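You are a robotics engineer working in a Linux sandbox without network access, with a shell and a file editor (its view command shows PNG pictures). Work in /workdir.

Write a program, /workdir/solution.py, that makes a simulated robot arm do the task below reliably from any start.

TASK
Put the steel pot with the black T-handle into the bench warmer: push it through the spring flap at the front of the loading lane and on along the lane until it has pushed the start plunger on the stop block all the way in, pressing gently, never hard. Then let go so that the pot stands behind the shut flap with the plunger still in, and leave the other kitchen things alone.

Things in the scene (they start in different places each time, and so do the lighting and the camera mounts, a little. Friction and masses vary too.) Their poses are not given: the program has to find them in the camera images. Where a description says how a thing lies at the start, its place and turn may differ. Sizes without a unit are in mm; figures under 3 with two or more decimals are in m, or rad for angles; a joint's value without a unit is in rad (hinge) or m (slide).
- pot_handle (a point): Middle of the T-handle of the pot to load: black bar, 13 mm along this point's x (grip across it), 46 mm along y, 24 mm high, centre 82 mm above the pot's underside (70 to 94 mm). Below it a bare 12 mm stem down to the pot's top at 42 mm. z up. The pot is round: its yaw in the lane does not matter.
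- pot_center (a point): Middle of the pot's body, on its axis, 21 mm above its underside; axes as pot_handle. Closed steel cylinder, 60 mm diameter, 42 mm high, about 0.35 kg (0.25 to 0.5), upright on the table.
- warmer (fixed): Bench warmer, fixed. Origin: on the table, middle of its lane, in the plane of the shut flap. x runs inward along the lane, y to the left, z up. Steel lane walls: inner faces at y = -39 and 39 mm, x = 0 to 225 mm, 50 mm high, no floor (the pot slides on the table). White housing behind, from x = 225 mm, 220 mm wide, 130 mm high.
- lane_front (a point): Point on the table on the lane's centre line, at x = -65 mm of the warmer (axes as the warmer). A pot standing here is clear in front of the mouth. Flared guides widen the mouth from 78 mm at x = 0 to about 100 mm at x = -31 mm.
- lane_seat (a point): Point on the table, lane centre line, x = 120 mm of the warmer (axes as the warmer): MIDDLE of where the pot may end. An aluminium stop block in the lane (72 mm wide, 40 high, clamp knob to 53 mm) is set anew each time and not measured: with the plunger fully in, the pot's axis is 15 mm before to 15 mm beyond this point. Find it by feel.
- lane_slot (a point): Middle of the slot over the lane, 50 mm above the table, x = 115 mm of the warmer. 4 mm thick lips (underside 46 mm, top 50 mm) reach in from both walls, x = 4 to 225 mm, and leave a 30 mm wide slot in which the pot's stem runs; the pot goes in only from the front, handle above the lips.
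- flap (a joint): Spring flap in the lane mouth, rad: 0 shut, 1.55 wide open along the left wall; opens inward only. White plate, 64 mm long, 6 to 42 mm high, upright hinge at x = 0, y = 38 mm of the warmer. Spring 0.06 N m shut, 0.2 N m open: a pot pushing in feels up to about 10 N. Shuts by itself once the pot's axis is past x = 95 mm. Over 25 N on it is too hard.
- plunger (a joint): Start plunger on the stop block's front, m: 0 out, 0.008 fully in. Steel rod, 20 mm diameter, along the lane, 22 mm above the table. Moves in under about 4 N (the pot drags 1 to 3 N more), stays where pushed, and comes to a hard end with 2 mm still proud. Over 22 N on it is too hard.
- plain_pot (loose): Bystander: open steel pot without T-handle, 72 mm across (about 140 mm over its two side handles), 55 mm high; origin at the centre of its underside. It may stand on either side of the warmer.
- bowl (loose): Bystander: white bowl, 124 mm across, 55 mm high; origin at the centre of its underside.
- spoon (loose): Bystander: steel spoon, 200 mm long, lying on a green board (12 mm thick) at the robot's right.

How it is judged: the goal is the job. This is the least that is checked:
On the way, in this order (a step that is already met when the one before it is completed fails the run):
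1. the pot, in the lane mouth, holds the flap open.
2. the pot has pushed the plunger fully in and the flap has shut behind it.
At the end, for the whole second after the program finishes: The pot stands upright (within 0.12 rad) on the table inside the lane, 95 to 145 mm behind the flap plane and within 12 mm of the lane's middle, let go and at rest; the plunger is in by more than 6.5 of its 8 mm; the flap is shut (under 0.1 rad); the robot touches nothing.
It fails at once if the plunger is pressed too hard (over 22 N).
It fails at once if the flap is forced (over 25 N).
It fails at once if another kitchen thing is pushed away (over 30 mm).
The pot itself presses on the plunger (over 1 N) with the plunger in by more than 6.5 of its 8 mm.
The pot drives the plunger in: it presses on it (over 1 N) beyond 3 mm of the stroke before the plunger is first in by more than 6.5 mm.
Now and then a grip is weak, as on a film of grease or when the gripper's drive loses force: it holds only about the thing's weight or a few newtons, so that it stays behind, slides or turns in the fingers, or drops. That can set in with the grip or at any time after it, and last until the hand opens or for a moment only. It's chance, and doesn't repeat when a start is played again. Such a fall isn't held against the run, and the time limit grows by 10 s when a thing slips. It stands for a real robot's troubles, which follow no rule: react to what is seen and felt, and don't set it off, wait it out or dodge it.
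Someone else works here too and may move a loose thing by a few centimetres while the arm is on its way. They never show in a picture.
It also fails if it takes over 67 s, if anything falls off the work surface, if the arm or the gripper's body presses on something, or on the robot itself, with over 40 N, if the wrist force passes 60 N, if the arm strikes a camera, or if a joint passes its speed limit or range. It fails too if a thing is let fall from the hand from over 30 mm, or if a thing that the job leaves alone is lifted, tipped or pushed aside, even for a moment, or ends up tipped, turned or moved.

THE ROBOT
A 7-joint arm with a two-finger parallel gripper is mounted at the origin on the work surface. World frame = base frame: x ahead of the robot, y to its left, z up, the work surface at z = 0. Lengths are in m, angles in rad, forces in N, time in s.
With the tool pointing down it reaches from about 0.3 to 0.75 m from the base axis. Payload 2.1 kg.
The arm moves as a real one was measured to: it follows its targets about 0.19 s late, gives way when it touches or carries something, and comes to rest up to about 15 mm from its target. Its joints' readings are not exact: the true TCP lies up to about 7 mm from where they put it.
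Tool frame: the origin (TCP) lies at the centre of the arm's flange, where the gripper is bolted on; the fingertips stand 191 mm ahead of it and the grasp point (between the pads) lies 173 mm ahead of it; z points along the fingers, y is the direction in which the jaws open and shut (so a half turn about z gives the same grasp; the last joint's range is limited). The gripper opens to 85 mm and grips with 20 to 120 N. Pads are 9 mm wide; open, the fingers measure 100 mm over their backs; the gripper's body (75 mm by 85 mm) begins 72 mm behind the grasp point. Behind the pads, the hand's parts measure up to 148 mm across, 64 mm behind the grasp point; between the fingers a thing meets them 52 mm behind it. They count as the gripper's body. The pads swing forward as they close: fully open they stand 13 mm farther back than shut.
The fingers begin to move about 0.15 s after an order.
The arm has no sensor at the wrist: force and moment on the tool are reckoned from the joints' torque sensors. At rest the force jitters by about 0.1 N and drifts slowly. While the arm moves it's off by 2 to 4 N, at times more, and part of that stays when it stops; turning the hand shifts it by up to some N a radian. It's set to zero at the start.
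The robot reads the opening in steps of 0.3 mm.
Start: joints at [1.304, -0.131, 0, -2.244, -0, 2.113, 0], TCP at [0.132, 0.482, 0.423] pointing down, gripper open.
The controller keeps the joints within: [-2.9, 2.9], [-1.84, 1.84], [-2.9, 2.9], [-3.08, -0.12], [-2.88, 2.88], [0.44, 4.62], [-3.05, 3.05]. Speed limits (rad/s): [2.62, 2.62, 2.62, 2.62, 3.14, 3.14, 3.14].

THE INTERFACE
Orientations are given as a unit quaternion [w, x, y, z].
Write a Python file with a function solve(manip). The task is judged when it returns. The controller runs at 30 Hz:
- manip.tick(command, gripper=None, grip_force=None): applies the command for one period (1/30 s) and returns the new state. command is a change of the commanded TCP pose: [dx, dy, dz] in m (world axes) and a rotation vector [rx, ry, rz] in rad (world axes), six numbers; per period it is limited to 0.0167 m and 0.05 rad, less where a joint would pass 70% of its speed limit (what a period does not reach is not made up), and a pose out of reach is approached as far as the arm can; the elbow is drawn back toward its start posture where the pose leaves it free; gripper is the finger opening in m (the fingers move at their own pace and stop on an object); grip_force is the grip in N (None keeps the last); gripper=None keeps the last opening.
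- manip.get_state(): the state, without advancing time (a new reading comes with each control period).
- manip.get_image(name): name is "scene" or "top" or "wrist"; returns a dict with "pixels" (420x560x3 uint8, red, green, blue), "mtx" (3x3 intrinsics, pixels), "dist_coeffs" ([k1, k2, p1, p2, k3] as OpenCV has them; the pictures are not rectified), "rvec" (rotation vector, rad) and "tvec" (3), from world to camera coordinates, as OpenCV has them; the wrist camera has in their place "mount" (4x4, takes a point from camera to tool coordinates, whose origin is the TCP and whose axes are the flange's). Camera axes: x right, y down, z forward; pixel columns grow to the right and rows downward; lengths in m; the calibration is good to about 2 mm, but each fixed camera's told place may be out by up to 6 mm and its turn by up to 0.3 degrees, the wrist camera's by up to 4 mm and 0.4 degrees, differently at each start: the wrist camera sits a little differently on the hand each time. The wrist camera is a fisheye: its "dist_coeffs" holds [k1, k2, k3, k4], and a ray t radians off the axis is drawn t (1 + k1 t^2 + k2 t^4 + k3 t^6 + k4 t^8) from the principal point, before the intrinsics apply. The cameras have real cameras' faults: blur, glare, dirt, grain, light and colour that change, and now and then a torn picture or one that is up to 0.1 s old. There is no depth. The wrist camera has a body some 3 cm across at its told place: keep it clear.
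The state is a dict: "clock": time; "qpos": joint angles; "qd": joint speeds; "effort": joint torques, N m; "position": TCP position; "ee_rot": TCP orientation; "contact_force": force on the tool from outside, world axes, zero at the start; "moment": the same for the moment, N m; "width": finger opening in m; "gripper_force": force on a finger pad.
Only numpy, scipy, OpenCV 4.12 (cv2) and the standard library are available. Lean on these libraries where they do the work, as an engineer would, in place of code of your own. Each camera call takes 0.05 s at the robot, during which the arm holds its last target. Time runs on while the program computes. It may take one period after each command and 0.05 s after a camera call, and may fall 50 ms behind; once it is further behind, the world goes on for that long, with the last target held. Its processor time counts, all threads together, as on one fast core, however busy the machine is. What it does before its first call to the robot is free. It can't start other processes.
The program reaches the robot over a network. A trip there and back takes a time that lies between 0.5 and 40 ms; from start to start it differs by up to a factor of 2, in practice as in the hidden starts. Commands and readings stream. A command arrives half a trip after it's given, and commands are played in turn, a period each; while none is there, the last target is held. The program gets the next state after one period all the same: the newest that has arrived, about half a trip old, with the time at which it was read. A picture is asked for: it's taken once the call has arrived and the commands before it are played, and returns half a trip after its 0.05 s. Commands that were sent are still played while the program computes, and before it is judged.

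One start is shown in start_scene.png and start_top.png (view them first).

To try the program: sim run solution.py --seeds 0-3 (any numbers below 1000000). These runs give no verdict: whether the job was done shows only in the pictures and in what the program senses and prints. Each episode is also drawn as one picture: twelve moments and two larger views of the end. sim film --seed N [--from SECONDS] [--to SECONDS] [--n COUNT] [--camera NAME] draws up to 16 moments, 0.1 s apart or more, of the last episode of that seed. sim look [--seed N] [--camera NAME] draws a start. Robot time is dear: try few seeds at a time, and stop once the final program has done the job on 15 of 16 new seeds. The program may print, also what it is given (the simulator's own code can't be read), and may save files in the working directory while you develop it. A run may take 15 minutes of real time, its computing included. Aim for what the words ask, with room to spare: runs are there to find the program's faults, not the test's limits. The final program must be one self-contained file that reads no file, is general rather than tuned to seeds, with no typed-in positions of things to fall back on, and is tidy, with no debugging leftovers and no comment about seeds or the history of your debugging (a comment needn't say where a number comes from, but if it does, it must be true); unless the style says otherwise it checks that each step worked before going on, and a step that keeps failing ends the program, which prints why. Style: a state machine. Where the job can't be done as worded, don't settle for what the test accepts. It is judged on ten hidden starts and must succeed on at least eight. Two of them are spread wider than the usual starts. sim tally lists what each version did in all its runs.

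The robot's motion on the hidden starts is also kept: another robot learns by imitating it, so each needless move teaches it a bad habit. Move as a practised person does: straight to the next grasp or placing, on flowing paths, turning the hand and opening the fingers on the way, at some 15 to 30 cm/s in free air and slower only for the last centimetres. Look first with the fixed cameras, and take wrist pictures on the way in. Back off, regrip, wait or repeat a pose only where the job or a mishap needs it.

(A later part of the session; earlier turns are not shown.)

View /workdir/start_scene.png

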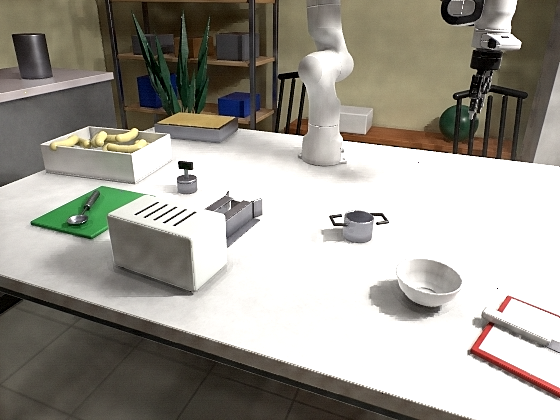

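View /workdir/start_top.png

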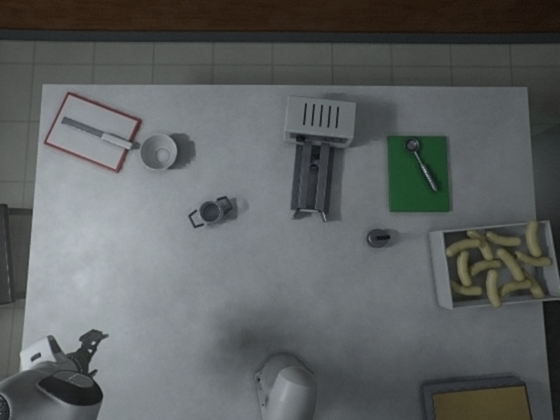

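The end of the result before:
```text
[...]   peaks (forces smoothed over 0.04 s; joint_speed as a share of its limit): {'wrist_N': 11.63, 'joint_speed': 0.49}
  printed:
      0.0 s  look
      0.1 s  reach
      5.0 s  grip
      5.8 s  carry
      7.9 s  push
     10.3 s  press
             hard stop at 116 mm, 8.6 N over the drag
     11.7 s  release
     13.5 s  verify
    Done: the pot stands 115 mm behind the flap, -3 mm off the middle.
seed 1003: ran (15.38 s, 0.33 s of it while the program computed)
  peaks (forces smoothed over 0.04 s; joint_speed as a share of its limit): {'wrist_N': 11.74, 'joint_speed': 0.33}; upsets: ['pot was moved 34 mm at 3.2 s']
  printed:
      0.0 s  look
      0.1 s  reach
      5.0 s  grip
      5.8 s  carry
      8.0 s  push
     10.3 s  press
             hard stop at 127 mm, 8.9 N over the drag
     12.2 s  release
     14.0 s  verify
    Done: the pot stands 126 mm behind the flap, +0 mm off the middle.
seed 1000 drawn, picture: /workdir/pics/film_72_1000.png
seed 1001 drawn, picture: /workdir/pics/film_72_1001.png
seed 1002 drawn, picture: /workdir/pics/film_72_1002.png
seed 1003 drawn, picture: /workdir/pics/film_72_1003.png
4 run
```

```bash
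cd /workdir && cat fin1.txt | tail -40; sim run solution.py --seeds 1004-1009 2>&1 | tee fin2.txt
```

```bash
cd /workdir && cat solution.py
```

```text
      0.1 s  reach
      4.7 s  grip
      5.5 s  carry
      8.6 s  push
     10.8 s  press
             hard stop at 108 mm, 8.6 N over the drag
     12.1 s  release
     13.9 s  verify
    Done: the pot stands 108 mm behind the flap, -3 mm off the middle.
seed 1002: ran (14.89 s, 0.31 s of it while the program computed)
  peaks (forces smoothed over 0.04 s; joint_speed as a share of its limit): {'wrist_N': 11.63, 'joint_speed': 0.49}
  printed:
      0.0 s  look
      0.1 s  reach
      5.0 s  grip
      5.8 s  carry
      7.9 s  push
     10.3 s  press
             hard stop at 116 mm, 8.6 N over the drag
     11.7 s  release
     13.5 s  verify
    Done: the pot stands 115 mm behind the flap, -3 mm off the middle.
seed 1003: ran (15.38 s, 0.33 s of it while the program computed)
  peaks (forces smoothed over 0.04 s; joint_speed as a share of its limit): {'wrist_N': 11.74, 'joint_speed': 0.33}; upsets: ['pot was moved 34 mm at 3.2 s']
  printed:
      0.0 s  look
      0.1 s  reach
      5.0 s  grip
      5.8 s  carry
      8.0 s  push
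     10.3 s  press
             hard stop at 127 mm, 8.9 N over the drag
     12.2 s  release
     14.0 s  verify
    Done: the pot stands 126 mm behind the flap, +0 mm off the middle.
seed 1000 drawn, picture: /workdir/pics/film_72_1000.png
seed 1001 drawn, picture: /workdir/pics/film_72_1001.png
seed 1002 drawn, picture: /workdir/pics/film_72_1002.png
seed 1003 drawn, picture: /workdir/pics/film_72_1003.png
4 run
seed 1004: ran (14.52 s, 0.34 s of it while the program computed)
  peaks (forces smoothed over 0.04 s; joint_speed as a share of its limit): {'wrist_N': 12.21, 'joint_speed': 0.48}; upsets: ['pot was moved 32 mm at 2.1 s']
  printed:
      0.0 s  look
      0.1 s  reach
      3.7 s  grip
      4.5 s  carry
      7.0 s  push
      9.3 s  press
             hard stop at 132 mm, 8.6 N over the drag
     11.4 s  release
     13.2 s  verify
    Done: the pot stands 124 mm behind the flap, +4 mm off the middle.
seed 1005: ran (16.52 s, 0.33 s of it while the program computed)
  peaks (forces smoothed over 0.04 s; joint_speed as a share of its limit): {'wrist_N': 12.33, 'joint_speed': 0.26}
  printed:
      0.0 s  look
      0.1 s  reach
      5.2 s  grip
      6.0 s  carry
      9.2 s  push
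     11.4 s  press
             hard stop at 131 mm, 8.6 N over the drag
     13.3 s  release
     15.2 s  verify
    Done: the pot stands 130 mm behind the flap, -0 mm off the middle.
seed 1006: ran (14.67 s, 0.34 s of it while the program computed)
  peaks (forces smoothed over 0.04 s; joint_speed as a share of its limit): {'wrist_N': 10.78, 'joint_speed': 0.52}; upsets: ['pot was moved 27 mm at 2.3 s']
  printed:
      0.0 s  look
      0.1 s  reach
      3.8 s  grip
      4.8 s  carry
      7.4 s  push
      9.7 s  press
             hard stop at 130 mm, 8.6 N over the drag
     11.5 s  release
     13.3 s  verify
    Done: the pot stands 126 mm behind the flap, -4 mm off the middle.
seed 1007: ran (14.57 s, 0.37 s of it while the program computed)
  peaks (forces smoothed over 0.04 s; joint_speed as a share of its limit): {'wrist_N': 13.15, 'joint_speed': 0.47}; upsets: ['pot was moved 19 mm at 2.0 s']
  printed:
      0.0 s  look
      0.1 s  reach
      3.8 s  grip
      4.6 s  carry
      7.2 s  push
      9.5 s  press
             hard stop at 124 mm, 8.6 N over the drag
     11.4 s  release
     13.2 s  verify
    Done: the pot stands 121 mm behind the flap, +2 mm off the middle.
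seed 1008: ran (16.1 s, 0.32 s of it while the program computed)
  peaks (forces smoothed over 0.04 s; joint_speed as a share of its limit): {'wrist_N': 12.16, 'joint_speed': 0.5}; upsets: ['pot was moved 19 mm at 3.4 s']
  printed:
      0.0 s  look
      0.1 s  reach
      5.1 s  grip
      5.9 s  carry
      8.5 s  push
     10.8 s  press
             hard stop at 134 mm, 8.7 N over the drag
     12.9 s  release
     14.7 s  verify
    Done: the pot stands 135 mm behind the flap, -13 mm off the middle.
seed 1009: ran (15.23 s, 0.34 s of it while the program computed)
  peaks (forces smoothed over 0.04 s; joint_speed as a share of its limit): {'wrist_N': 12.47, 'joint_speed': 0.47}; upsets: ['pot was moved 32 mm at 3.1 s']
  printed:
      0.0 s  look
      0.1 s  reach
      4.8 s  grip
      5.6 s  carry
      7.8 s  push
     10.1 s  press
             hard stop at 128 mm, 8.8 N over the drag
     12.1 s  release
     13.9 s  verify
    Done: the pot stands 129 mm behind the flap, -0 mm off the middle.
seed 1004 drawn, picture: /workdir/pics/film_78_1004.png
seed 1005 drawn, picture: /workdir/pics/film_78_1005.png
seed 1006 drawn, picture: /workdir/pics/film_78_1006.png
seed 1007 drawn, picture: /workdir/pics/film_78_1007.png
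seed 1008 drawn, picture: /workdir/pics/film_78_1008.png
seed 1009 drawn, picture: /workdir/pics/film_78_1009.png
6 run
```

```text
"""Load the T-handle pot into the bench warmer.

The fixed cameras find the warmer and the pot; the wrist camera refines both on the way in. The pot is carried low
to the lane's mouth, slid through the flap and pressed on the plunger by feel. Job holds the state machine.
"""
import collections
import functools
import itertools

import cv2
import numpy as np
from scipy.interpolate import BSpline
from scipy.spatial.transform import Rotation

cv2.setNumThreads(1)

# Geometry (m). A planar pose is [x, y, yaw, dz]; dz is the table's apparent height.
POT_RADIUS, POT_HEIGHT, STEM_RADIUS = 0.030, 0.042, 0.006
SEAM_BOTTOM, SEAM_TOP = 0.032, 0.036
BAR_HALF = (0.0065, 0.023)
BAR_BOTTOM, BAR_MIDDLE, BAR_TOP = 0.070, 0.082, 0.094
LANE_LENGTH, LIP_TOP, SLOT_HALF, WALL_OUT, FOOT_OUT = 0.225, 0.050, 0.015, 0.043, 0.065
GUIDE_TIP = (-0.031, 0.054)
HOUSING_TOP, VENT_X, VENT_PITCH, VENT_HALF = 0.130, 0.285, 0.025, (0.035, 0.003)
HOUSING_BOX = ((LANE_LENGTH, 0.345), (-0.11, 0.11), (0, HOUSING_TOP))
PLAIN_RADIUS, PLAIN_REACH, BOWL_RADIUS, RIM_HEIGHT = 0.036, 0.070, 0.062, 0.055
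GRASP_AHEAD = 0.173


def rot2(a):
    return np.array([[np.cos(a), -np.sin(a)], [np.sin(a), np.cos(a)]])


def wrap(a, period=2 * np.pi):
    return (a + period / 2) % period - period / 2


def to_world(pose, pts):
    out = np.array(pts, float)
    out[..., :2] = out[..., :2] @ rot2(pose[2]).T + pose[:2]
    out[..., 2] += pose[3]
    return out


def to_local(pose, point):
    return (point[..., :2] - pose[:2]) @ rot2(pose[2])


# ---------------------------------------------------------------- vision

PLAN_STEP = 0.003  # cell of a picture laid on a level plane
SURE_EDGES = 0.35  # mean edge strength above which a wrist fit is believed


class View:
    """A picture with its camera model. A wrist picture needs the TCP pose and the finger opening."""

    def __init__(self, image, position=None, axes=None, width=None):
        self.K = np.asarray(image["mtx"], float)
        self.dist = np.asarray(image["dist_coeffs"], float)
        grey = image["pixels"].astype(np.float32) @ np.full(3, 1 / 3, np.float32)
        self.log = np.log(cv2.GaussianBlur(grey, (0, 0), 0.7) + 10)
        self.clear = np.ones(grey.shape, np.uint8)
        if "mount" in image:
            mount = np.asarray(image["mount"], float)
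            self.lens = cv2.fisheye
            self.R = (axes @ mount[:3, :3]).T
            self.centre = position + axes @ mount[:3, 3]
            for side in (-1, 1):
                self.hide(self.project(position + (hand_outline(width) * [1, side, 1]) @ axes.T))
        else:
            self.lens = cv2
            self.R = cv2.Rodrigues(np.asarray(image["rvec"], float))[0]
            self.centre = -self.R.T @ np.ravel(image["tvec"])

    def hide(self, outline):
        cv2.fillPoly(self.clear, [outline.round().astype(np.int32)], 0)

    def project(self, pts):
        cam = ((np.reshape(pts, (-1, 3)) - self.centre) @ self.R.T)[:, None]
        uv = self.lens.projectPoints(cam, np.zeros(3), np.zeros(3), self.K, self.dist)[0]
        return uv.reshape(np.shape(pts)[:-1] + (2,)).astype(np.float32)

    def sample(self, uv):
        """Log brightness at the pixels, and whether each is in the picture and not hidden."""
        uv = np.asarray(uv, np.float32)
        return (cv2.remap(self.log, uv, None, cv2.INTER_LINEAR, borderMode=cv2.BORDER_REPLICATE),
                cv2.remap(self.clear, uv, None, cv2.INTER_NEAREST) > 0)

    def plan(self, corner, size, z):
        """The picture laid on the plane at height z, rows along x and columns along y."""
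        k = 8  # every k-th cell is projected and the rest interpolated
        i, j = np.meshgrid(*(np.arange(-1, round(s / PLAN_STEP / k) + 1) for s in size), indexing="ij")
        xy = corner + (np.dstack([i, j]) * k + (k - 1) / 2) * PLAN_STEP
        uv = self.project(np.dstack([xy, np.full(i.shape, z)]))
        return self.sample(cv2.resize(uv, None, fx=k, fy=k)[k:-k, k:-k])


def hand_outline(width):
    """Outline, in tool coordinates, of what one half of the hand hides from the wrist camera."""
    h, tip = width / 2, 0.187 - 0.008 * (width / 0.085) ** 2
    return np.array([(-0.008, h - 0.003, tip), (-0.008, h + 0.011, tip), (-0.008, h + 0.018, tip - 0.030),
                     (-0.015, h + 0.012, 0.128), (-0.015, h + 0.031, 0.125), (-0.015, 0.068, 0.080),
                     (-0.015, 0.068, 0.055), (-0.015, 0.0, 0.055), (-0.030, 0.0, 0.078),
                     (-0.030, max(h - 0.024, 0.003), 0.078), (0.005, max(h - 0.004, 0.005), 0.140)])


def edge(a, b, polarity=0, spacing=0.004):
    """Samples [point, direction, polarity] of an edge; polarity 1: brighter to its left, seen from above."""
    a, b = np.array(a, float), np.array(b, float)
    length = np.linalg.norm(b - a)
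    n = max(round(length / spacing), 2)
    pts = a + np.outer((np.arange(n) + 0.5) / n, b - a)
    return np.column_stack([pts, np.tile(np.r_[(b - a) / length, polarity], (n, 1))])


def handle_edges(eye):
    """The dark T-handle's silhouette as seen from eye, in the pot's frame."""
    half = np.r_[BAR_HALF, BAR_TOP - BAR_MIDDLE] - 0.0005  # its edges are rounded
    box = np.array(list(itertools.product((-1, 1), repeat=3))) * half + [0, 0, BAR_MIDDLE]
    on_table = (box[:, :2] - eye[:2]) * (eye[2] / (eye[2] - box[:, 2:]))
    order = cv2.convexHull(on_table.astype(np.float32), clockwise=True, returnPoints=False).ravel()
    # The short sides, which alone fix the place along the bar, are sampled more densely.
    edges = [edge(box[i], box[j], 1, 0.003 if abs(i - j) == 2 else 0.0015) for i, j in zip(order, np.roll(order, -1))]
    if abs(eye[1]) > 2 * half[1]:  # the near end face shows, and with it its upper edge
        y = np.sign(eye[1]) * half[1]
        edges.append(edge((-half[0], y, BAR_TOP - 0.001), (half[0], y, BAR_TOP - 0.001), 0, 0.0015))
    return np.vstack(edges)


def pot_edges(eye):
    """The handle, the dark seam round the body and the body's outline as seen from eye."""
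    a = np.arange(48) * np.pi / 24
    out = np.column_stack([np.cos(a), np.sin(a)])
    facing = out @ eye[:2] - POT_RADIUS

    def ring(z, polarity, where):
        return np.column_stack([POT_RADIUS * out, z + 0 * a, out[:, 1], -out[:, 0], 0 * a, polarity + 0 * a])[where]

    body = np.vstack([ring(SEAM_BOTTOM, 1, facing > -0.03), ring(SEAM_TOP, -1, facing > 0.02),
                      ring(POT_HEIGHT - 0.002, 0, facing <= -0.03), ring(0.002, 0, facing > 0.02)])
    at_bar = eye + (body[:, :3] - eye) * (eye[2] - BAR_MIDDLE) / (eye[2] - body[:, 2:3])
    in_sight = (np.abs(at_bar[:, :2]) > np.add(BAR_HALF, 0.005)).any(axis=1)
    return np.vstack([handle_edges(eye), body[in_sight]])


def pot_side_edges(eye):
    """The pot as seen from low down, with the sides of its stem and body."""
    left = np.array([-eye[1], eye[0]]) / np.linalg.norm(eye[:2])
    sides = [edge((*s * radius * left, low), (*s * radius * left, high), -s, 0.002) for s in (-1, 1)
             for radius, low, high in ((STEM_RADIUS, POT_HEIGHT + 0.006, BAR_BOTTOM), (POT_RADIUS, 0.004, POT_HEIGHT))]
    return np.vstack([pot_edges(eye), *sides])


def pot_edges_by_lane(lane, pot, eye):
    """The pot's edges without those that the lane's walls and lips hide."""
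    edges = pot_edges(eye)
    at_lips = eye + (edges[:, :3] - eye) * (eye[2] - LIP_TOP) / (eye[2] - edges[:, 2:3])
    x, y = to_local(lane, to_world(pot, at_lips)).T
    return edges[(edges[:, 2] > LIP_TOP) | (x < 0) | (np.abs(y) < SLOT_HALF - 0.003) | (np.abs(y) > WALL_OUT)]


def lane_edges(eye):
    """The lane's lips and feet in the warmer's frame, and for the top camera the housing's vents too."""
    edges, from_high = [], eye[2] > 0.6
    for s in (-1, 1):
        slot_z = LIP_TOP - (0.004 if s * eye[1] < SLOT_HALF else 0)
        edges += [edge((0.006, s * SLOT_HALF, slot_z), (0.14, s * SLOT_HALF, slot_z), s),
                  edge((0.006, s * WALL_OUT, LIP_TOP), (0.20, s * WALL_OUT, LIP_TOP), 0, 0.008),
                  edge((0.004, s * SLOT_HALF, LIP_TOP), (0.004, s * 0.039, LIP_TOP), 0, 0.002)]
        if s * eye[1] > -0.02 or from_high:
            edges += [edge((0.005, s * FOOT_OUT, 0.002), (0.20, s * FOOT_OUT, 0.002), s, 0.008),
                      edge((0.0, s * 0.046, 0.002), (0.0, s * FOOT_OUT, 0.002), s, 0.002)]
    if from_high:
        for i, s in itertools.product(range(-2, 3), (-1, 1)):
            y, x = i * VENT_PITCH, VENT_X + s * VENT_HALF[0]
            edges += [edge((VENT_X - 0.03, y + s * VENT_HALF[1], HOUSING_TOP),
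                           (VENT_X + 0.03, y + s * VENT_HALF[1], HOUSING_TOP), s, 0.008),
                      edge((x, y - 0.001, HOUSING_TOP), (x, y + 0.001, HOUSING_TOP), -s)]
    return np.vstack(edges)


def fit_edges(view, model, pose, reach, cells=(7, 7, 5, 3)):
    """Find, within reach of pose, where the model's edges best meet the picture's.

    A grid search is followed by least squares. Returns the pose and the mean edge strength (0 to 1)."""
    pose, reach = np.array(pose, float), np.array(reach, float)
    edges = model(np.r_[to_local(pose, view.centre), view.centre[2] - pose[3]])
    pts, direction, polarity = edges[:, :3], edges[:, 3:6], edges[:, 6:]
    # The fourth unknown moves the model along the line of sight, which keeps it apart from x and y.
    sight = view.centre - to_world(pose, pts.mean(axis=0))
    moves = np.diag(reach)
    moves[3, :2] = reach[3] * sight[:2] / sight[2]

    def profiles(scale):
        """Edge strength across each sample, the offsets in pixels, pixels per move, and the samples in sight."""
        uv = view.project(np.array([to_world(pose, pts), to_world(pose, pts + 0.001 * direction)]
                                   + [to_world(pose + 0.1 * move, pts) for move in moves]))
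        normal = (uv[1] - uv[0])[:, ::-1] * [1, -1]
        normal /= np.linalg.norm(normal, axis=1, keepdims=True) + 1e-9
        jacobian = ((uv[2:] - uv[0]) * normal).sum(axis=2) / 0.1
        half = int(min(scale * np.abs(jacobian).sum(axis=0).max(), 80)) + 5
        across = np.arange(-half, half + 0.1, 0.5)
        value, clear = view.sample(uv[0][:, None] + across[:, None] * normal[:, None])
        slope = (value[:, 2:] - value[:, :-2]) * (clear[:, 2:] & clear[:, :-2])
        slope = np.where(polarity == 0, np.abs(slope), np.maximum(slope * polarity, 0))
        return (slope / (slope + 0.12)).astype(np.float32), across[1:-1], jacobian, clear[:, 2 * half].sum()

    strength, across, jacobian, _ = profiles(1)
    grid = np.stack(np.meshgrid(*(np.linspace(-1, 1, n) if r else [0] for n, r in zip(cells, reach))), -1)
    grid = grid.reshape(-1, 4)
    cell = np.median((np.abs(jacobian) * 2 / (np.array(cells)[:, None] - 1)).max(axis=0))
    widened = cv2.dilate(strength, np.ones((1, 2 * round(cell) + 1)))
    column = (2 * (grid @ jacobian - across[0])).astype(np.float32)
    row = np.broadcast_to(np.arange(len(pts), dtype=np.float32), column.shape)
    pose += grid[cv2.remap(widened, column, row, cv2.INTER_LINEAR).sum(axis=1).argmax()] @ moves

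    strength, across, jacobian, seen = profiles(0.5)
    step = np.zeros(4)
    for window in np.geomspace(max(cell, 2.0), 1.0, 8):
        near = strength * np.exp(-0.5 * ((across - (step @ jacobian)[:, None]) / window) ** 2)
        weighted = jacobian * near.max(axis=1) ** 2
        step = np.linalg.solve(weighted @ jacobian.T + np.eye(4), weighted @ across[near.argmax(axis=1)])
    return pose + step @ moves, near.max(axis=1).sum() / max(seen, 0.4 * len(pts))


@functools.cache
def box_kernel(boxes, yaw, radius):
    """Kernel that averages over boxes ((centre, half size), ...) turned by yaw."""
    n = int(radius / PLAN_STEP)
    g = np.arange(-n, n + 1) * PLAN_STEP
    local = np.dstack(np.meshgrid(g, g, indexing="ij")) @ rot2(yaw)
    k = sum(np.clip((half - np.abs(local - c)) / PLAN_STEP + 0.5, 0, 1).prod(axis=2) for c, half in boxes)
    return (k / k.sum()).astype(np.float32)


def dark_lines(plan):
    return np.minimum(cv2.morphologyEx(plan, cv2.MORPH_BLACKHAT, np.ones((5, 5))), 0.5)


def find_warmer(top):
    """The warmer's pose from its five dark vents, refined on the lane's edges; None if it is not seen."""
    corner = np.array([0.45, -0.50])
    plan, _ = top.plan(corner, (0.6, 1.0), HOUSING_TOP)
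    lines = dark_lines(plan)
    vents = tuple(((0, i * VENT_PITCH), VENT_HALF) for i in range(-2, 3))
    found = []
    for yaw in np.linspace(-0.7, 0.7, 21):
        kernel = box_kernel(vents, yaw, 0.085) - box_kernel((((0, 0), (0.045, 0.07)),), yaw, 0.085)
        _, score, _, (j, i) = cv2.minMaxLoc(cv2.filter2D(lines, -1, kernel))
        found.append((score, corner + PLAN_STEP * np.array([i, j]), yaw))
    score, centre, yaw = max(found, key=lambda f: f[0])
    if score < 0.12:
        return None
    fits = [fit_edges(top, lane_edges, np.r_[centre - rot2(a) @ [VENT_X, 0], a, 0], (0.006, 0.004, 0.015, 0))
            for a in yaw + np.linspace(-0.05, 0.05, 5)]
    return max(fits, key=lambda f: f[1])[0]


def rim_score(plan, clear, radius):
    """For each cell of a plan, how well a circle of this radius shows round it."""
    slope = cv2.Sobel(plan, -1, 0, 1) + 1j * cv2.Sobel(plan, -1, 1, 0)
    slope = clear * (slope / (np.abs(slope) + 0.2)) ** 2  # doubled angles: either polarity of an edge counts
    n = int(radius / PLAN_STEP) + 3
    g = np.arange(-n, n + 1) * PLAN_STEP
    offset = g[:, None] + 1j * g + 1e-9
    ring = np.exp(-0.5 * ((np.abs(offset) - radius) / 0.002) ** 2)
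    kernel = (offset / np.abs(offset)) ** 2 * ring / ring.sum()
    return cv2.filter2D(slope.real, -1, kernel.real) + cv2.filter2D(slope.imag, -1, kernel.imag)


def pot_guesses(view, corner, size, dz=0.0):
    """Poses with a dark bar at the handle's height and a circle at the lid's, best first."""
    yaws = np.arange(12) * np.pi / 12
    plan, clear = view.plan(corner, size, BAR_MIDDLE + 0.004 + dz)
    plan[~clear] = np.median(plan[clear]) if clear.any() else 0
    contrasts = []
    for yaw in yaws:
        bar = box_kernel((((0, 0), (0.005, 0.021)),), yaw, 0.03)
        sides = [box_kernel((((x, 0), (0.003, 0.018)),), yaw, 0.03) for x in (-0.016, 0.016)]
        contrasts.append(np.minimum(*(cv2.filter2D(plan, -1, side - bar) for side in sides)))
    rims = rim_score(*view.plan(corner, size, SEAM_TOP + dz), POT_RADIUS)
    score = np.minimum(np.max(contrasts, axis=0), 0.8) + 2 * rims
    turn = yaws[np.argmax(contrasts, axis=0)]
    peaks = sorted(map(tuple, np.argwhere(score == cv2.dilate(score, np.ones((9, 9))))), key=lambda p: -score[p])
    return [np.r_[corner + PLAN_STEP * np.array(p), turn[p], dz] for p in peaks[:40]]


def plausible(warmer, pot):
    """Whether the pot is clear of the warmer, or in its lane with the handle not to be confused with the slot."""
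    x, y = to_local(warmer, pot)
    if x > LANE_LENGTH - 0.06:
        return abs(y) > 0.13
    return x < 0 or abs(y) > 0.07 or (abs(y) < 0.022 and abs(wrap(pot[2] - warmer[2], np.pi)) < 1.1)


def find_pot(top, scene, warmer, doubted):
< truncated lines 298-599 >
....arm.step(path.advance())

    def slide(self, speed):
        """One period along the lane, slower against resistance, with the table bearing the pot's weight."""
        arm = self.arm
        self.drive_x += DT * min(speed, np.interp(self.resistance(), [7, 13], [0.08, 0.02]))
        rate = 0.002 * (arm.force()[2] - self.no_load[2])
        if arm.point[2] < self.grasp_z - 0.004:
            rate = max(rate, 0.005)
        self.sink = np.clip(self.sink + DT * rate, -0.020, 0.008)
        across = np.r_[rot2(self.lane[2])[:, 1], 0]
        guided = self.held_x() > -0.015  # from here on the flap and the walls steer the pot
        yaw = np.clip(self.lane_yaw(arm.eased[3]), arm.eased[3] - 0.06, arm.eased[3] + 0.06)
        arm.step(self.lane_pose(self.drive_x, 0, self.sink, yaw), BOUND if guided else np.outer(across, across))

    def unload(self):
        """Take back what the arm has been wound up by, so that it does not spring when the fingers open."""
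        arm = self.arm
        start, wound = arm.halt(), arm.turn_trim.copy()
        along = np.r_[rot2(self.lane[2])[:, 0], 0, 0]
        lead = max((start[:3] + arm.trim - arm.point) @ along[:3] - 0.002, 0)
        for share in np.minimum(np.arange(1, 15) / 10, 1):
            arm.turn_trim = wound + share * (self.relaxed_trim - wound)
            arm.step(start - share * lead * along, BOUND)

    def open_hand(self):
        arm = self.arm
        self.pot = np.r_[self.held_pot()[:2], arm.aim[3] + np.pi / 2, 0]
        arm.opening, arm.load_sag = OPEN, 0.0
        hold, deadline = arm.halt(), arm.clock + 1.5
        while arm.width < 0.025 and arm.clock < deadline:
            arm.step(hold, BOUND)
        return arm.width >= 0.025

    # -- states

    def look(self):
        top, scene = View(self.arm.picture("top")), View(self.arm.picture("scene"))
        if self.lane is None:
            self.lane = self.lane_from_top = find_warmer(top)
        if self.lane is None:
            return self.mishap("the warmer is not in the top picture", self.look)
        self.pot = find_pot(top, scene, self.lane_from_top, self.doubted)
        if self.pot is None:
            return self.mishap("no upright pot with a T-handle is in the pictures", self.look)
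        self.bystanders = find_bystanders(top, self.lane_from_top, self.pot)
        return self.reach

    def reach(self):
        """Swing over the pot and down round its handle, steered by wrist pictures."""
        arm = self.arm
        start = arm.halt()
        planned = self.choose_grasp(start[3])
        path = Path(self.reach_points(start, planned), 0.30, 0.07)
        arm.opening = OPEN
        looked, seen, rest = -np.inf, -np.inf, arm.force(8)[2]
        deadline = arm.clock + 3.5 + path.left / 0.25
        while path.left > 0:
            if 0.02 < path.left < 0.14 and arm.clock > looked + 0.35:
                looked = arm.clock
                if self.see_pot(0.075):
                    seen = looked
            goal = self.grasp_pose(planned[3])
            # The fingertips pass the handle's top only on a fresh sighting that the hand has caught up with.
            lined_up = arm.clock < seen + 0.8 and np.linalg.norm((arm.eased - arm.aim)[:2]) < 0.005
            arm.step(path.advance(lined_up or not 0.03 < path.left < 0.065) + goal - planned)
            if path.left > 0.05:
                rest = arm.force(8)[2]
            elif arm.force()[2] > rest + 6:
                return self.mishap("a finger landed on something", self.rise)
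            if arm.clock > deadline:
                self.doubted.append(self.pot[:2])
                return self.mishap("the wrist camera does not find the pot", self.stand_back)
        return self.grip

    def choose_grasp(self, yaw):
        """Of the two grasps, the one with less turning that keeps the last joint in range here and in the lane."""
        bearing = np.arctan2(self.pot[1], self.pot[0])

        def cost(grasp):
            wrist = max(abs(grasp[3] - bearing), abs(self.lane_yaw(grasp[3])))
            return abs(grasp[3] - yaw) + 100 * max(wrist - 2.6, 0)

        return min((self.grasp_pose(yaw + k * np.pi) for k in (-1, 0, 1)), key=cost)

    @staticmethod
    def reach_points(start, grasp):
        descent = [grasp + min(height, start[2] - grasp[2]) * UP for height in (0.08, 0.04, 0)]
        if np.linalg.norm(grasp[:2] - start[:2]) < 0.15:
            return [start, descent[0], *descent]
        middle = (start + grasp) / 2
        middle[:2] *= max(1, 0.42 / np.linalg.norm(middle[:2]))  # keep clear of the robot's base
        middle[2:] = start[2], 0.2 * start[3] + 0.8 * grasp[3]
        return [start, middle, grasp + 0.14 * UP, *descent]

    def grip(self):
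        """Close on the handle, check the hold and note how the pot sits in the hand."""
        arm = self.arm
        self.see_pot(0.04)
        goal, rest, deadline = self.grasp_pose(arm.aim[3]), arm.force(8)[2], arm.clock + 1.5
        while np.linalg.norm(goal[:3] - arm.point) > 0.005 and arm.clock < deadline:
            arm.step(goal)
            if arm.force()[2] > rest + 6:
                return self.mishap("a finger landed on something", self.rise)
        arm.opening, deadline = 0.0, arm.clock + 1.2
        while (arm.width > 0.016 or arm.state["gripper_force"] < 0.8 * GRIP_FORCE) and arm.clock < deadline:
            if arm.width > 0.03:
                self.no_load = arm.force(8)
            arm.step(goal, FREE if arm.width > 0.03 else BOUND)
        view, point, axes = arm.wrist_view()
        self.grasp_z, self.grasp_width, self.grasp_trim = arm.point[2], arm.width, arm.trim[2]
        self.relaxed_trim = arm.turn_trim.copy()
        self.in_hand, self.eye = (np.array([self.pot[[0, 1, 3]], view.centre]) - point) @ axes
        if not EMPTY_WIDTH < arm.width < 0.017 or self.felt_slipping(0.4):
            return self.mishap("the fingers have no firm hold of the handle", self.let_go)
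        seen, self.in_hand_strength = self.see_in_hand(view, point, axes)
        if self.in_hand_strength > SURE_EDGES:
            self.in_hand = seen
        square = abs(self.lane_yaw(goal[3]) - goal[3]) < 0.25
        return self.push if self.in_lane(self.pot) and (square or self.held_x() > -0.04) else self.carry

    def carry(self):
        """Lift the pot a little, take it round the guide and land it in front of the mouth."""
        arm = self.arm
        start = arm.halt()
        yaw = self.lane_yaw(start[3])
        planned = self.lane_pose(SET_DOWN_X, 0, 0, yaw)
        path = self.carry_path(start, yaw)
        looked = arm.clock + 0.2
        while path.left > 0:
            arm.load_sag = POT_SAG * min(path.left / 0.04, 1)
            # High over other things there is nowhere to set the pot down, so a slip has to wait.
            can_stop = arm.aim[2] < self.grasp_z + 0.8 * CLEAR_HEIGHT or arm.width < EMPTY_WIDTH
            if arm.clock > looked + (0.35 if path.left < 0.07 else 0.55):
                looked, picture = arm.clock, arm.wrist_view()
                if can_stop and self.seen_slipping(picture):
                    return self.mishap("the pot has shifted in the fingers", self.let_go)
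                self.see_lane(picture[0])
            if can_stop and self.felt_slipping(0.85):
                return self.mishap("the handle slides between the pads", self.let_go)
            arm.step(path.advance() + self.lane_pose(SET_DOWN_X, 0, 0, yaw) - planned)
        self.no_load = arm.force(12) + [0, 0, POT_WEIGHT]
        return self.push

    def carry_path(self, start, yaw):
        """The least detour that keeps the pot clear of the lane and the bystanders, or else a path over them."""
        here = to_local(self.lane, self.held_pot())
        side = np.sign(here[1])
        wall = np.vstack([np.linspace(GUIDE_TIP, (0, WALL_OUT), 5), np.linspace((0, FOOT_OUT), (0.2, FOOT_OUT), 20)])
        discs = np.vstack([np.c_[wall * [1, side], np.zeros(len(wall))], self.bystanders])

        def pose(xy, height, turned):
            return self.lane_pose(*xy, height, start[3] + turned * (yaw - start[3]))

        end = np.array([SET_DOWN_X, 0])
        best, best_room = None, LEAST_ROOM
        for run_up, swing in itertools.product((0.04, 0.025, 0.012), np.arange(0, 0.16, 0.015)):
            lined_up = end - [min(run_up, 0.4 * np.linalg.norm(here - end)), 0]
            via = 0.6 * lined_up + 0.4 * here + swing * np.array([-0.7, 0.7 * side])
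            path = Path([start, start + CARRY_HEIGHT * UP, pose(0.6 * here + 0.4 * via, CARRY_HEIGHT, 0.3),
                         pose(via, CARRY_HEIGHT, 0.75), pose(lined_up, CARRY_HEIGHT, 1),
                         pose(0.6 * end + 0.4 * lined_up, 0.001, 1), pose(end, 0, 1)], 0.25, 0.07, 0.07)
            track = to_local(self.lane, path.points)
            gaps = np.linalg.norm(track[:, None] - discs[:, :2], axis=2) - discs[:, 2] - POT_RADIUS
            # A thing that is near an end of the path counts only if the path comes nearer still.
            room = gaps[gaps < np.minimum(gaps[0], gaps[-1]) - 0.002].min(initial=ROOM)
            if room > best_room:
                best, best_room = path, room
            if room >= ROOM:
                break
        heights = (0, 0.5 * CLEAR_HEIGHT, CLEAR_HEIGHT, CLEAR_HEIGHT)
        return best or Path([start + h * UP for h in heights] + [pose(end, h, 1) for h in heights[::-1]], 0.25, 0.05)

    def push(self):
        """Slide the pot through the flap and along the lane."""
        arm = self.arm
        arm.load_sag = 0.0
        self.drive_x = to_local(self.lane, arm.eased[:3] + arm.rotation.apply(self.held))[0]
        self.sink = self.grasp_trim - arm.trim[2]
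        self.relaxed_trim = arm.turn_trim.copy()
        checked, drags = False, [2.0]
        while (x := self.held_x()) < SLOW_X:
            if not checked and SET_DOWN_X < x < -0.035:
                checked, picture = True, arm.wrist_view()
                if self.seen_slipping(picture):
                    return self.mishap("the pot has shifted in the fingers", self.let_go)
                self.see_lane(picture[0], lined_up=True)
            if self.felt_slipping(0.4):
                return self.mishap("the grip has gone slack", self.let_go)
            if self.resistance() > JAM_FORCE or self.drive_x > x + 0.08:
                return self.mishap(f"the pot is stuck at {1000 * x:.0f} mm", self.back_off)
            if x > 0.05:
                drags.append(self.resistance())
            self.slide(np.interp(x, [SLOW_X - 0.035, SLOW_X - 0.005], [0.08, 0.03]))
        self.drag = np.clip(np.median(drags), 0, 4)
        self.relaxed_trim = arm.turn_trim.copy()
        return self.press

    def press(self):
        """Creep on until the force climbs while the pot stands still: the plunger is at its end."""
        track = collections.deque([self.held_x()], maxlen=8)
        while True:
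            self.slide(0.03)
            track.append(self.held_x())
            force = self.resistance() - self.drag
            if self.felt_slipping(0.4):
                return self.mishap("the grip has gone slack", self.let_go)
            if force > PRESS_FORCE + 3 or (force > PRESS_FORCE and track[-1] - track[0] < 0.0015):
                break
            if track[-1] > TOO_FAR_X or self.drive_x > track[-1] + 0.06:
                return self.mishap("no stop is felt in the lane", self.let_go)
        print(f"         hard stop at {1000 * track[-1]:.0f} mm, {force:.1f} N over the drag")
        return self.release

    def release(self):
        self.unload()
        if not self.open_hand():
            print("Giving up: the fingers do not open.")
            return None
        start = self.arm.halt()
        self.travel([start, start + 0.07 * UP], 0.2)
        for _ in range(8):
            self.arm.step(start + 0.07 * UP)
        return self.verify

    def verify(self):
        """Check in a wrist picture that the pot stands in its seat, far enough in for the flap to shut."""
        for _ in range(3):
            view, _, _ = self.arm.wrist_view()
            lane, strength = fit_edges(view, lane_edges, self.lane, (0.012, 0.012, 0.015, 0.008), (11, 11, 3, 3))
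            pot = sight_pot(view, lane, self.pot + [0, 0, 0, lane[3]], 0.04)
            if pot is None or strength < SURE_EDGES:
                continue
            x, y = to_local(lane, pot)
            if x < SEATED_X:
                self.pot = pot
                return self.mishap(f"the pot stands only {1000 * x:.0f} mm in", self.reach)
            print(f"Done: the pot stands {1000 * x:.0f} mm behind the flap, {1000 * y:+.0f} mm off the middle.")
            return None
        print("Ended unsure: the hard stop was felt, but the wrist camera does not find the pot in the lane.")
        return None

    def back_off(self):
        """Draw a pot that is stuck in the mouth out again."""
        self.unload()
        if self.held_x() < 0.03:
            start = self.arm.halt()
            self.travel([start, self.lane_pose(SET_DOWN_X - 0.005, 0, self.sink, start[3])], 0.08)
        return self.let_go

    def let_go(self):
        """Stand the pot on the table, open the hand and find the pot again for a new grip."""
        arm = self.arm
        if self.in_lane(self.held_pot()) and self.resistance() > 3:
            self.unload()
        hold, deadline = arm.halt(), arm.clock + 3.0
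        arm.load_sag = 0.0
        lowest = self.grasp_z + self.grasp_trim - arm.trim[2] - 0.002
        while (arm.width > EMPTY_WIDTH and arm.point[2] > self.grasp_z + 0.005 and arm.clock < deadline
               and (arm.force()[2] < self.no_load[2] + 2 or arm.point[2] > self.grasp_z + 0.025)):
            hold[2] = max(hold[2] - 0.04 * DT, lowest)
            arm.step(hold, BOUND)
        if not self.open_hand():
            print("Giving up: the fingers do not open.")
            return None
        hold = arm.halt()
        for _ in range(10):
            arm.step(hold, BOUND)
        if self.may_retry() and self.see_pot(0.075):
            goal = self.grasp_pose(hold[3])
            along_bar, across_bar = (goal[:2] - arm.point[:2]) @ rot2(hold[3])
            if abs(across_bar) < 0.018 and abs(along_bar) < 0.03 and abs(goal[3] - hold[3]) < 0.4:
                self.travel([hold, goal], 0.08)
                return self.grip
        return self.rise

    def rise(self):
        """Lift the open hand for a wider view of the pot."""
        start = self.arm.halt()
        self.travel([start, np.r_[start[:2], GRASP_HEIGHT + 0.09, start[3]]], 0.2)
        self.see_pot(0.15)
        return self.reach

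    def stand_back(self):
        """Clear the fixed cameras' view."""
        start = self.arm.halt()
        middle = (start + self.home) / 2
        middle[:2] *= max(1, 0.5 / np.linalg.norm(middle[:2]))
        middle[2] = self.home[2]
        self.travel([start, start + 0.1 * UP, middle, self.home], 0.3)
        return self.look


def solve(manip):
    Job(manip).run()
```

View /workdir/pics/film_78_1008.png

```bash
cd /workdir && sed -n 296,602p solution.py
```

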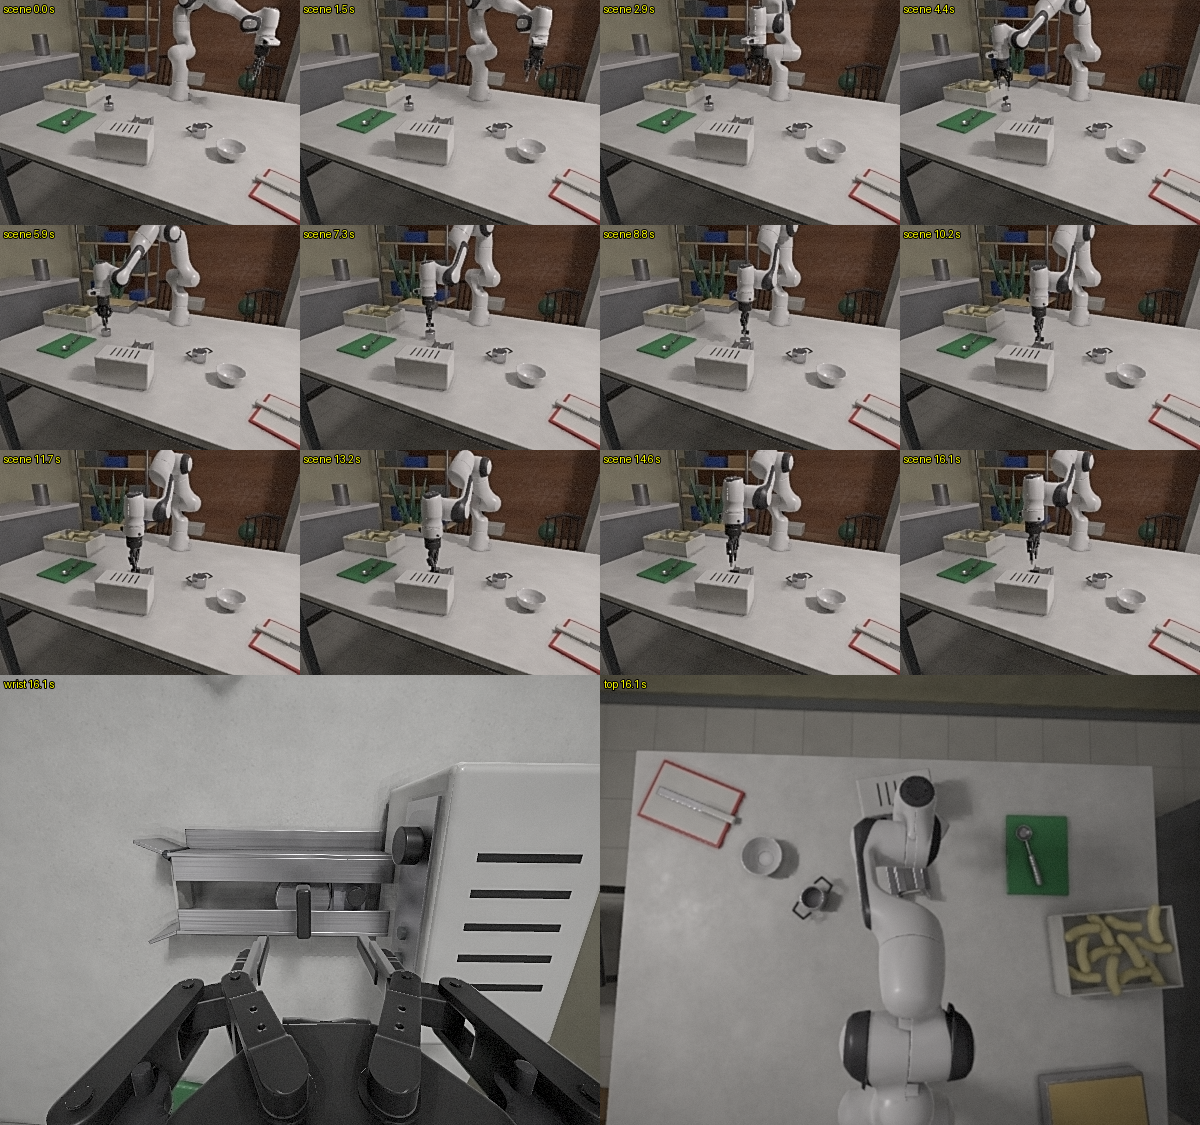

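```text

def find_pot(top, scene, warmer, doubted):
    """The pose at which the two fixed cameras best see the T-handle pot; None if they do not see it."""
    scene.hide(cv2.convexHull(scene.project(to_world(warmer, list(itertools.product(*HOUSING_BOX))))))
    found = []
    for guess in pot_guesses(top, np.array([0.22, -0.50]), (0.53, 1.0)):
        if not plausible(warmer, guess):
            continue
        pot, above = fit_edges(top, pot_edges, guess, (0.008, 0.008, 0.25, 0), (7, 7, 3, 3))
        if above > 0.22:
            _, beside = fit_edges(scene, pot_side_edges, pot, (0.016, 0.016, 0.1, 0), (9, 9, 3, 3))
            in_sight = scene.sample(scene.project(to_world(pot, [[(0, 0, BAR_BOTTOM)]])))[1].all()
            doubt = 0.1 * sum(np.linalg.norm(pot[:2] - place) < 0.07 for place in doubted)
            found.append(((0.4 * above + 0.6 * beside if in_sight else above - 0.07) - doubt, pot))
    score, pot = max(found, key=lambda f: f[0], default=(0, None))
    return pot if score > 0.33 else None


def find_bystanders(top, warmer, pot):
    """The plain pot and the bowl, found by their rims, as discs [x, y, radius] in the warmer's frame."""
    corner = np.array([0.15, -0.50])
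    plan, clear = top.plan(corner, (0.67, 1.0), RIM_HEIGHT)
    cells = corner + PLAN_STEP * np.dstack(np.indices(plan.shape))
    x, y = np.moveaxis(to_local(warmer, cells), 2, 0)
    free = (np.linalg.norm(cells - pot[:2], axis=2) > 0.05) & ((x < -0.03) | (np.abs(y) > 0.08))
    plain, bowl = (cells.reshape(-1, 2)[np.argmax(free * rim_score(plan, clear, radius))]
                   for radius in (PLAIN_RADIUS, BOWL_RADIUS))
    # The plain pot's side handles lie along the main axis of the thin dark lines round it.
    around = (cells - plain) @ [1, 1j]
    lines = dark_lines(plan) ** 2 * (np.abs(np.abs(around) - PLAIN_REACH + 0.008) < 0.017)
    handle = (PLAIN_REACH - 0.02) * rot2(np.angle(np.sum(lines * around ** 2)) / 2)[:, 0]
    discs = [(plain, PLAIN_RADIUS), (plain + handle, 0.028), (plain - handle, 0.028), (bowl, BOWL_RADIUS)]
    return np.array([np.r_[to_local(warmer, centre), radius] for centre, radius in discs])


def fit_pot(view, lane, guess, reach, cells=(7, 7, 7, 3)):
    return fit_edges(view, functools.partial(pot_edges_by_lane, lane, guess), guess, reach, cells)


def sight_pot(view, lane, expected, spread):
    """The pot's pose in a wrist picture, within about spread of where it is expected; None if it is not seen."""
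    guesses = pot_guesses(view, expected[:2] - spread, (2 * spread, 2 * spread), expected[3])
    guesses = [guess for guess in guesses if plausible(lane, guess)][:3] + [expected]
    fits = [fit_pot(view, lane, guess, (0.005, 0.005, 0.25, 0)) for guess in guesses]
    pot, _ = max(fits, key=lambda f: f[1] * plausible(lane, f[0]))
    pot, strength = fit_pot(view, lane, pot, (0.002, 0.002, 0.1, 0))
    return pot if strength > SURE_EDGES and plausible(lane, pot) else None


# ---------------------------------------------------------------- motion

DT = 1 / 30
LAG = 0.21  # s from a command to the reading that shows it
UP = np.array([0, 0, 1.0, 0])
FREE, BOUND = np.eye(3), np.zeros((3, 3))
GRIP_FORCE = 100.0


def hand_rotation(yaw):
    return Rotation.from_euler("xz", [np.pi, yaw])


def limited(v, most):
    return v * min(1.0, most / max(np.linalg.norm(v), 1e-12))


class Arm:
    """Steers the grasp point and the yaw of the down-pointing hand, [x, y, z, yaw], and trims out the arm's sag."""

    def __init__(self, manip):
        self.manip = manip
        self.states = collections.deque(maxlen=30)
        self.read(manip.get_state())
        self.sent_position, self.sent_rotation = np.array(self.state["position"]), self.rotation
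        axes = self.rotation.as_matrix()
        self.aim = np.r_[self.point, np.arctan2(axes[1, 0], axes[0, 0])]
        self.eased = self.aim.copy()  # targets pass two low-pass stages: eased, then aim
        self.aims = collections.deque([np.r_[self.clock, self.aim]], maxlen=30)
        self.trim, self.turn_trim = np.zeros(3), np.zeros(3)
        self.opening = None
        self.load_sag, self.lift = 0.0, 0.0  # the sag expected under a load, and the lift eased in against it

    def read(self, state):
        self.state, self.clock, self.width = state, state["clock"], state["width"]
        self.rotation = Rotation.from_quat(np.roll(state["ee_rot"], -1))
        self.point = state["position"] + self.rotation.apply([0, 0, GRASP_AHEAD])
        self.states.append(state)

    def force(self, readings=4):
        return np.mean([s["contact_force"] for s in list(self.states)[-readings:]], axis=0)

    def step(self, target, trimmed=FREE):
        """One period toward target. trimmed projects onto the directions in which the hand is free to move."""
        self.eased += 0.4 * (target - self.eased)
        self.aim += 0.4 * (self.eased - self.aim)
        aims = np.array(self.aims)
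        due, later = (np.array([np.interp(self.clock - lag, aims[:, 0], a) for a in aims.T[1:]])
                      for lag in (LAG, LAG - 0.1))
        velocity = (later - due) / 0.1
        error = due[:3] - self.point
        # An error along a fast move is mostly timing, and is not trimmed.
        error -= velocity[:3] * (velocity[:3] @ error) / (velocity[:3] @ velocity[:3] + 0.08 ** 2)
        turn_error = (hand_rotation(due[3]) * self.rotation.inv()).as_rotvec()
        turn_error[2] /= 1 + (velocity[3] / 0.2) ** 2
        self.trim = np.clip(self.trim + 2.0 * DT * trimmed @ error, -0.025, 0.025)
        self.turn_trim = np.clip(self.turn_trim + 2.0 * DT * turn_error, -0.12, 0.12)

        rotation = Rotation.from_rotvec(self.turn_trim) * hand_rotation(self.aim[3])
        self.lift += 0.2 * (self.load_sag - self.lift)
        position = self.aim[:3] + self.trim + [0, 0, self.lift] - rotation.apply([0, 0, GRASP_AHEAD])
        move = limited(position - self.sent_position, 0.016)
        turn = limited((rotation * self.sent_rotation.inv()).as_rotvec(), 0.048)
        self.sent_position = self.sent_position + move
        self.sent_rotation = Rotation.from_rotvec(turn) * self.sent_rotation
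        self.read(self.manip.tick(np.r_[move, turn], self.opening, GRIP_FORCE))
        self.aims.append(np.r_[self.clock, self.aim])

    def halt(self):
        """Stop where the aim is now, and return it."""
        self.eased = self.aim.copy()
        return self.aim.copy()

    def picture(self, name):
        image = self.manip.get_image(name)
        self.read(self.manip.get_state())
        self.aims.append(np.r_[self.clock, self.aim])
        return image

    def wrist_view(self):
        """A wrist picture, with the grasp point and the tool's axes at the moment it was taken."""
        image = self.picture("wrist")
        before, after = self.states[-2], self.states[-1]
        share = np.clip(1 - 0.05 / max(after["clock"] - before["clock"], 1e-3), 0, 1)
        position = before["position"] + share * (after["position"] - before["position"])
        turns = Rotation.from_quat(np.roll([before["ee_rot"], after["ee_rot"]], -1, axis=1))
        axes = turns.mean([1 - share, share]).as_matrix()
        return View(image, position, axes, self.width), position + GRASP_AHEAD * axes[:, 2], axes


class Path:
    """A B-spline over [x, y, z, yaw] control points, run with bounded speed, turn rate and acceleration."""

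    def __init__(self, points, speed, last_speed, end_speed=0.0):
        k = min(3, len(points) - 1)
        knots = np.r_[np.zeros(k), np.linspace(0, 1, len(points) - k + 1), np.ones(k)]
        self.points = BSpline(knots, np.array(points), k)(np.linspace(0, 1, 200))
        steps = np.diff(self.points, axis=0)
        ds = np.linalg.norm(steps * [1, 1, 1, 0.02], axis=1) + 1e-9
        self.s = np.r_[0, np.cumsum(ds)]
        bend = np.linalg.norm(np.gradient(steps[:, :3] / ds[:, None], axis=0), axis=1) / ds
        self.limit = np.r_[np.min([np.sqrt(0.6 / (bend + 1e-6)), 1.2 * ds / (np.abs(steps[:, 3]) + 1e-9),
                                   np.interp(self.s[-1] - self.s[:-1], [0.02, 0.2], [last_speed, speed])], axis=0),
                           end_speed]
        for i in reversed(range(len(ds))):
            self.limit[i] = min(self.limit[i], np.sqrt(self.limit[i + 1] ** 2 + 2 * 0.4 * ds[i]))
        self.left, self.speed = self.s[-1], 0.0

    def advance(self, go=True):
        """The pose one period further on; brakes to a stop while go is false."""
        limit = max(np.interp(self.s[-1] - self.left, self.s, self.limit), 0.01) if go else self.speed - 0.8 * DT
        self.speed = np.clip(limit, 0, self.speed + 0.6 * DT)
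        self.left = max(self.left - self.speed * DT, 0.0)
        return np.array([np.interp(self.s[-1] - self.left, self.s, column) for column in self.points.T])


# ---------------------------------------------------------------- the job

OPEN, EMPTY_WIDTH = 0.060, 0.006
GRASP_HEIGHT = BAR_MIDDLE + 0.003  # a little high, for the fingertips to clear the lips
CARRY_HEIGHT = 0.016  # low, so that a pot that slips lands upright
CLEAR_HEIGHT = 0.075  # over the lane and the bystanders, when there is no way round
ROOM, LEAST_ROOM = 0.022, 0.010  # wanted and least gap beside the carried pot
POT_WEIGHT, POT_SAG = 3.5, 0.008  # N, and how far the arm gives way under it
SET_DOWN_X, SLOW_X, SEATED_X, TOO_FAR_X = -0.060, 0.088, 0.098, 0.165  # the pot's axis along the lane
PRESS_FORCE = 8.5  # N over the sliding drag: about twice what moves the plunger
JAM_FORCE = 16.0
MOST_MISHAPS, TIME_LIMIT = 6, 60.0


class Job:
    """The state machine. Each state is a method that returns the next state, or None at the end.

    look -> reach -> grip -> carry -> push -> press -> release -> verify
    After a mishap, back_off, let_go, rise and stand_back lead to a new grip, reach or look."""

    def __init__(self, manip):
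        self.arm = Arm(manip)
        self.home = self.arm.aim.copy()
        self.mishaps = []
        self.lane = None  # the warmer's pose
        self.lane_from_top = None
        self.lane_sightings = []  # the wrist camera's corrections to lane_from_top: x, y, dz
        self.table_dz = 0.0
        self.bystanders = None
        self.doubted = []  # places where the wrist camera found no pot
        self.pot = None  # the pot's pose while it is not in the hand
        self.in_hand = None  # the pot's underside in tool axes, from the grasp point, as the wrist camera sees it
        self.eye = None  # the wrist camera, likewise
        self.in_hand_strength = 0.0
        self.grasp_z = self.grasp_width = self.grasp_trim = None  # as they were when the fingers closed
        self.no_load = np.zeros(3)  # force reading with nothing on the hand
        self.drive_x = self.sink = 0.0  # the aim along the lane, and its height relative to grasp_z
        self.drag = 0.0
        self.relaxed_trim = np.zeros(3)  # the arm's turn_trim before it was loaded

    def run(self):
        state = self.look
        while state is not None:
            if state in (self.look, self.reach) and not self.may_retry():
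                print(f"Giving up after {len(self.mishaps)} mishaps; the last: {self.mishaps[-1]}.")
                return
            print(f"{self.arm.clock:5.1f} s  {state.__name__}")
            state = state()

    def mishap(self, why, state):
        print(f"         {why}")
        self.mishaps.append(why)
        return state

    def may_retry(self):
        return len(self.mishaps) <= MOST_MISHAPS and self.arm.clock < TIME_LIMIT

    # -- geometry and sensing

    def lane_yaw(self, near):
        """The hand's yaw with the jaws along the lane, so that a pad, not friction, pushes the handle."""
        return near + wrap(self.lane[2] + np.pi / 2 - near, np.pi)

    def grasp_pose(self, near):
        return np.r_[self.pot[:2], GRASP_HEIGHT, near + wrap(self.pot[2] + np.pi / 2 - near, np.pi)]

    def lane_pose(self, x, y, height, yaw):
        """The hand's pose that puts the held pot at x, y of the lane and height over the table."""
        xy = self.lane[:2] + rot2(self.lane[2]) @ [x, y] - hand_rotation(yaw).apply(self.held)[:2]
        return np.r_[xy, self.grasp_z + height, yaw]

    @property
    def held(self):
        """in_hand takes the table to be at height 0; this moves it along the line of sight to where the lane is."""
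        sight = self.eye - self.in_hand
        return self.in_hand + sight * self.table_dz / (abs(sight[2]) - POT_HEIGHT)

    def held_pot(self):
        return self.arm.point + self.arm.rotation.apply(self.held)

    def held_x(self):
        return to_local(self.lane, self.held_pot())[0]

    def in_lane(self, point):
        x, y = to_local(self.lane, point)
        return x > SET_DOWN_X - 0.01 and abs(y) < 0.025

    def resistance(self):
        """Force against the hand along the lane."""
        return -(self.arm.force() - self.no_load)[:2] @ rot2(self.lane[2])[:, 0]

    def see_pot(self, spread):
        view, _, _ = self.arm.wrist_view()
        pot = sight_pot(view, self.lane, self.pot, spread)
        if pot is not None:
            self.pot = pot
        self.see_lane(view)
        return pot is not None

    def see_lane(self, view, lined_up=False):
        """Correct the lane's place from a wrist picture; its direction is kept from the top camera.

        A picture taken lined up in front of the mouth settles the sideways place by itself."""
        lane, strength = fit_edges(view, lane_edges, self.lane_from_top, (0.024, 0.021, 0.015, 0.008), (19, 17, 3, 3))
        if strength < (SURE_EDGES if lined_up else SURE_EDGES + 0.05):
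            return
        self.lane_sightings.append(np.r_[to_local(self.lane_from_top, lane), lane[3]])
        if lined_up:
            x, (_, y, self.table_dz) = np.median(self.lane_sightings[-3:], axis=0)[0], self.lane_sightings[-1]
        else:
            x, y, self.table_dz = np.median([np.zeros(3), *self.lane_sightings][-3:], axis=0)
        self.lane = np.r_[to_world(self.lane_from_top, (x, y, 0))[:2], self.lane_from_top[2:]]

    def see_in_hand(self, view, point, axes):
        """Where the pot is in the hand, and the strength of that fit."""
        foot = point + axes @ self.in_hand
        guess = np.r_[foot[:2], np.arctan2(axes[1, 1], axes[0, 1]), foot[2]]
        pot, strength = fit_pot(view, self.lane, guess, (0.007, 0.007, 0.03, 0), (11, 11, 3, 3))
        return (pot[[0, 1, 3]] - point) @ axes, strength

    def seen_slipping(self, picture):
        """Whether the pot has shifted in the fingers since the grip; a second picture has to agree."""
        def shifted(picture):
            now, strength = self.see_in_hand(*picture)
            return abs(now[0] - self.in_hand[0]) > 0.0022 or strength < 0.6 * self.in_hand_strength

        return self.in_hand_strength > SURE_EDGES and shifted(picture) and shifted(self.arm.wrist_view())

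    def felt_slipping(self, firm):
        """Whether the pads' force has fallen under the share firm of the grip, or the fingers have moved."""
        force = max(state["gripper_force"] for state in list(self.arm.states)[-3:])
        return force < firm * GRIP_FORCE or abs(self.arm.width - self.grasp_width) > 0.004

    # -- moves shared by states

    def travel(self, points, speed):
        path = Path(points, speed, 0.6 * speed)
        while path.left > 0:
            self.arm.step(path.advance())

    def slide(self, speed):
        """One period along the lane, slower against resistance, with the table bearing the pot's weight."""
```

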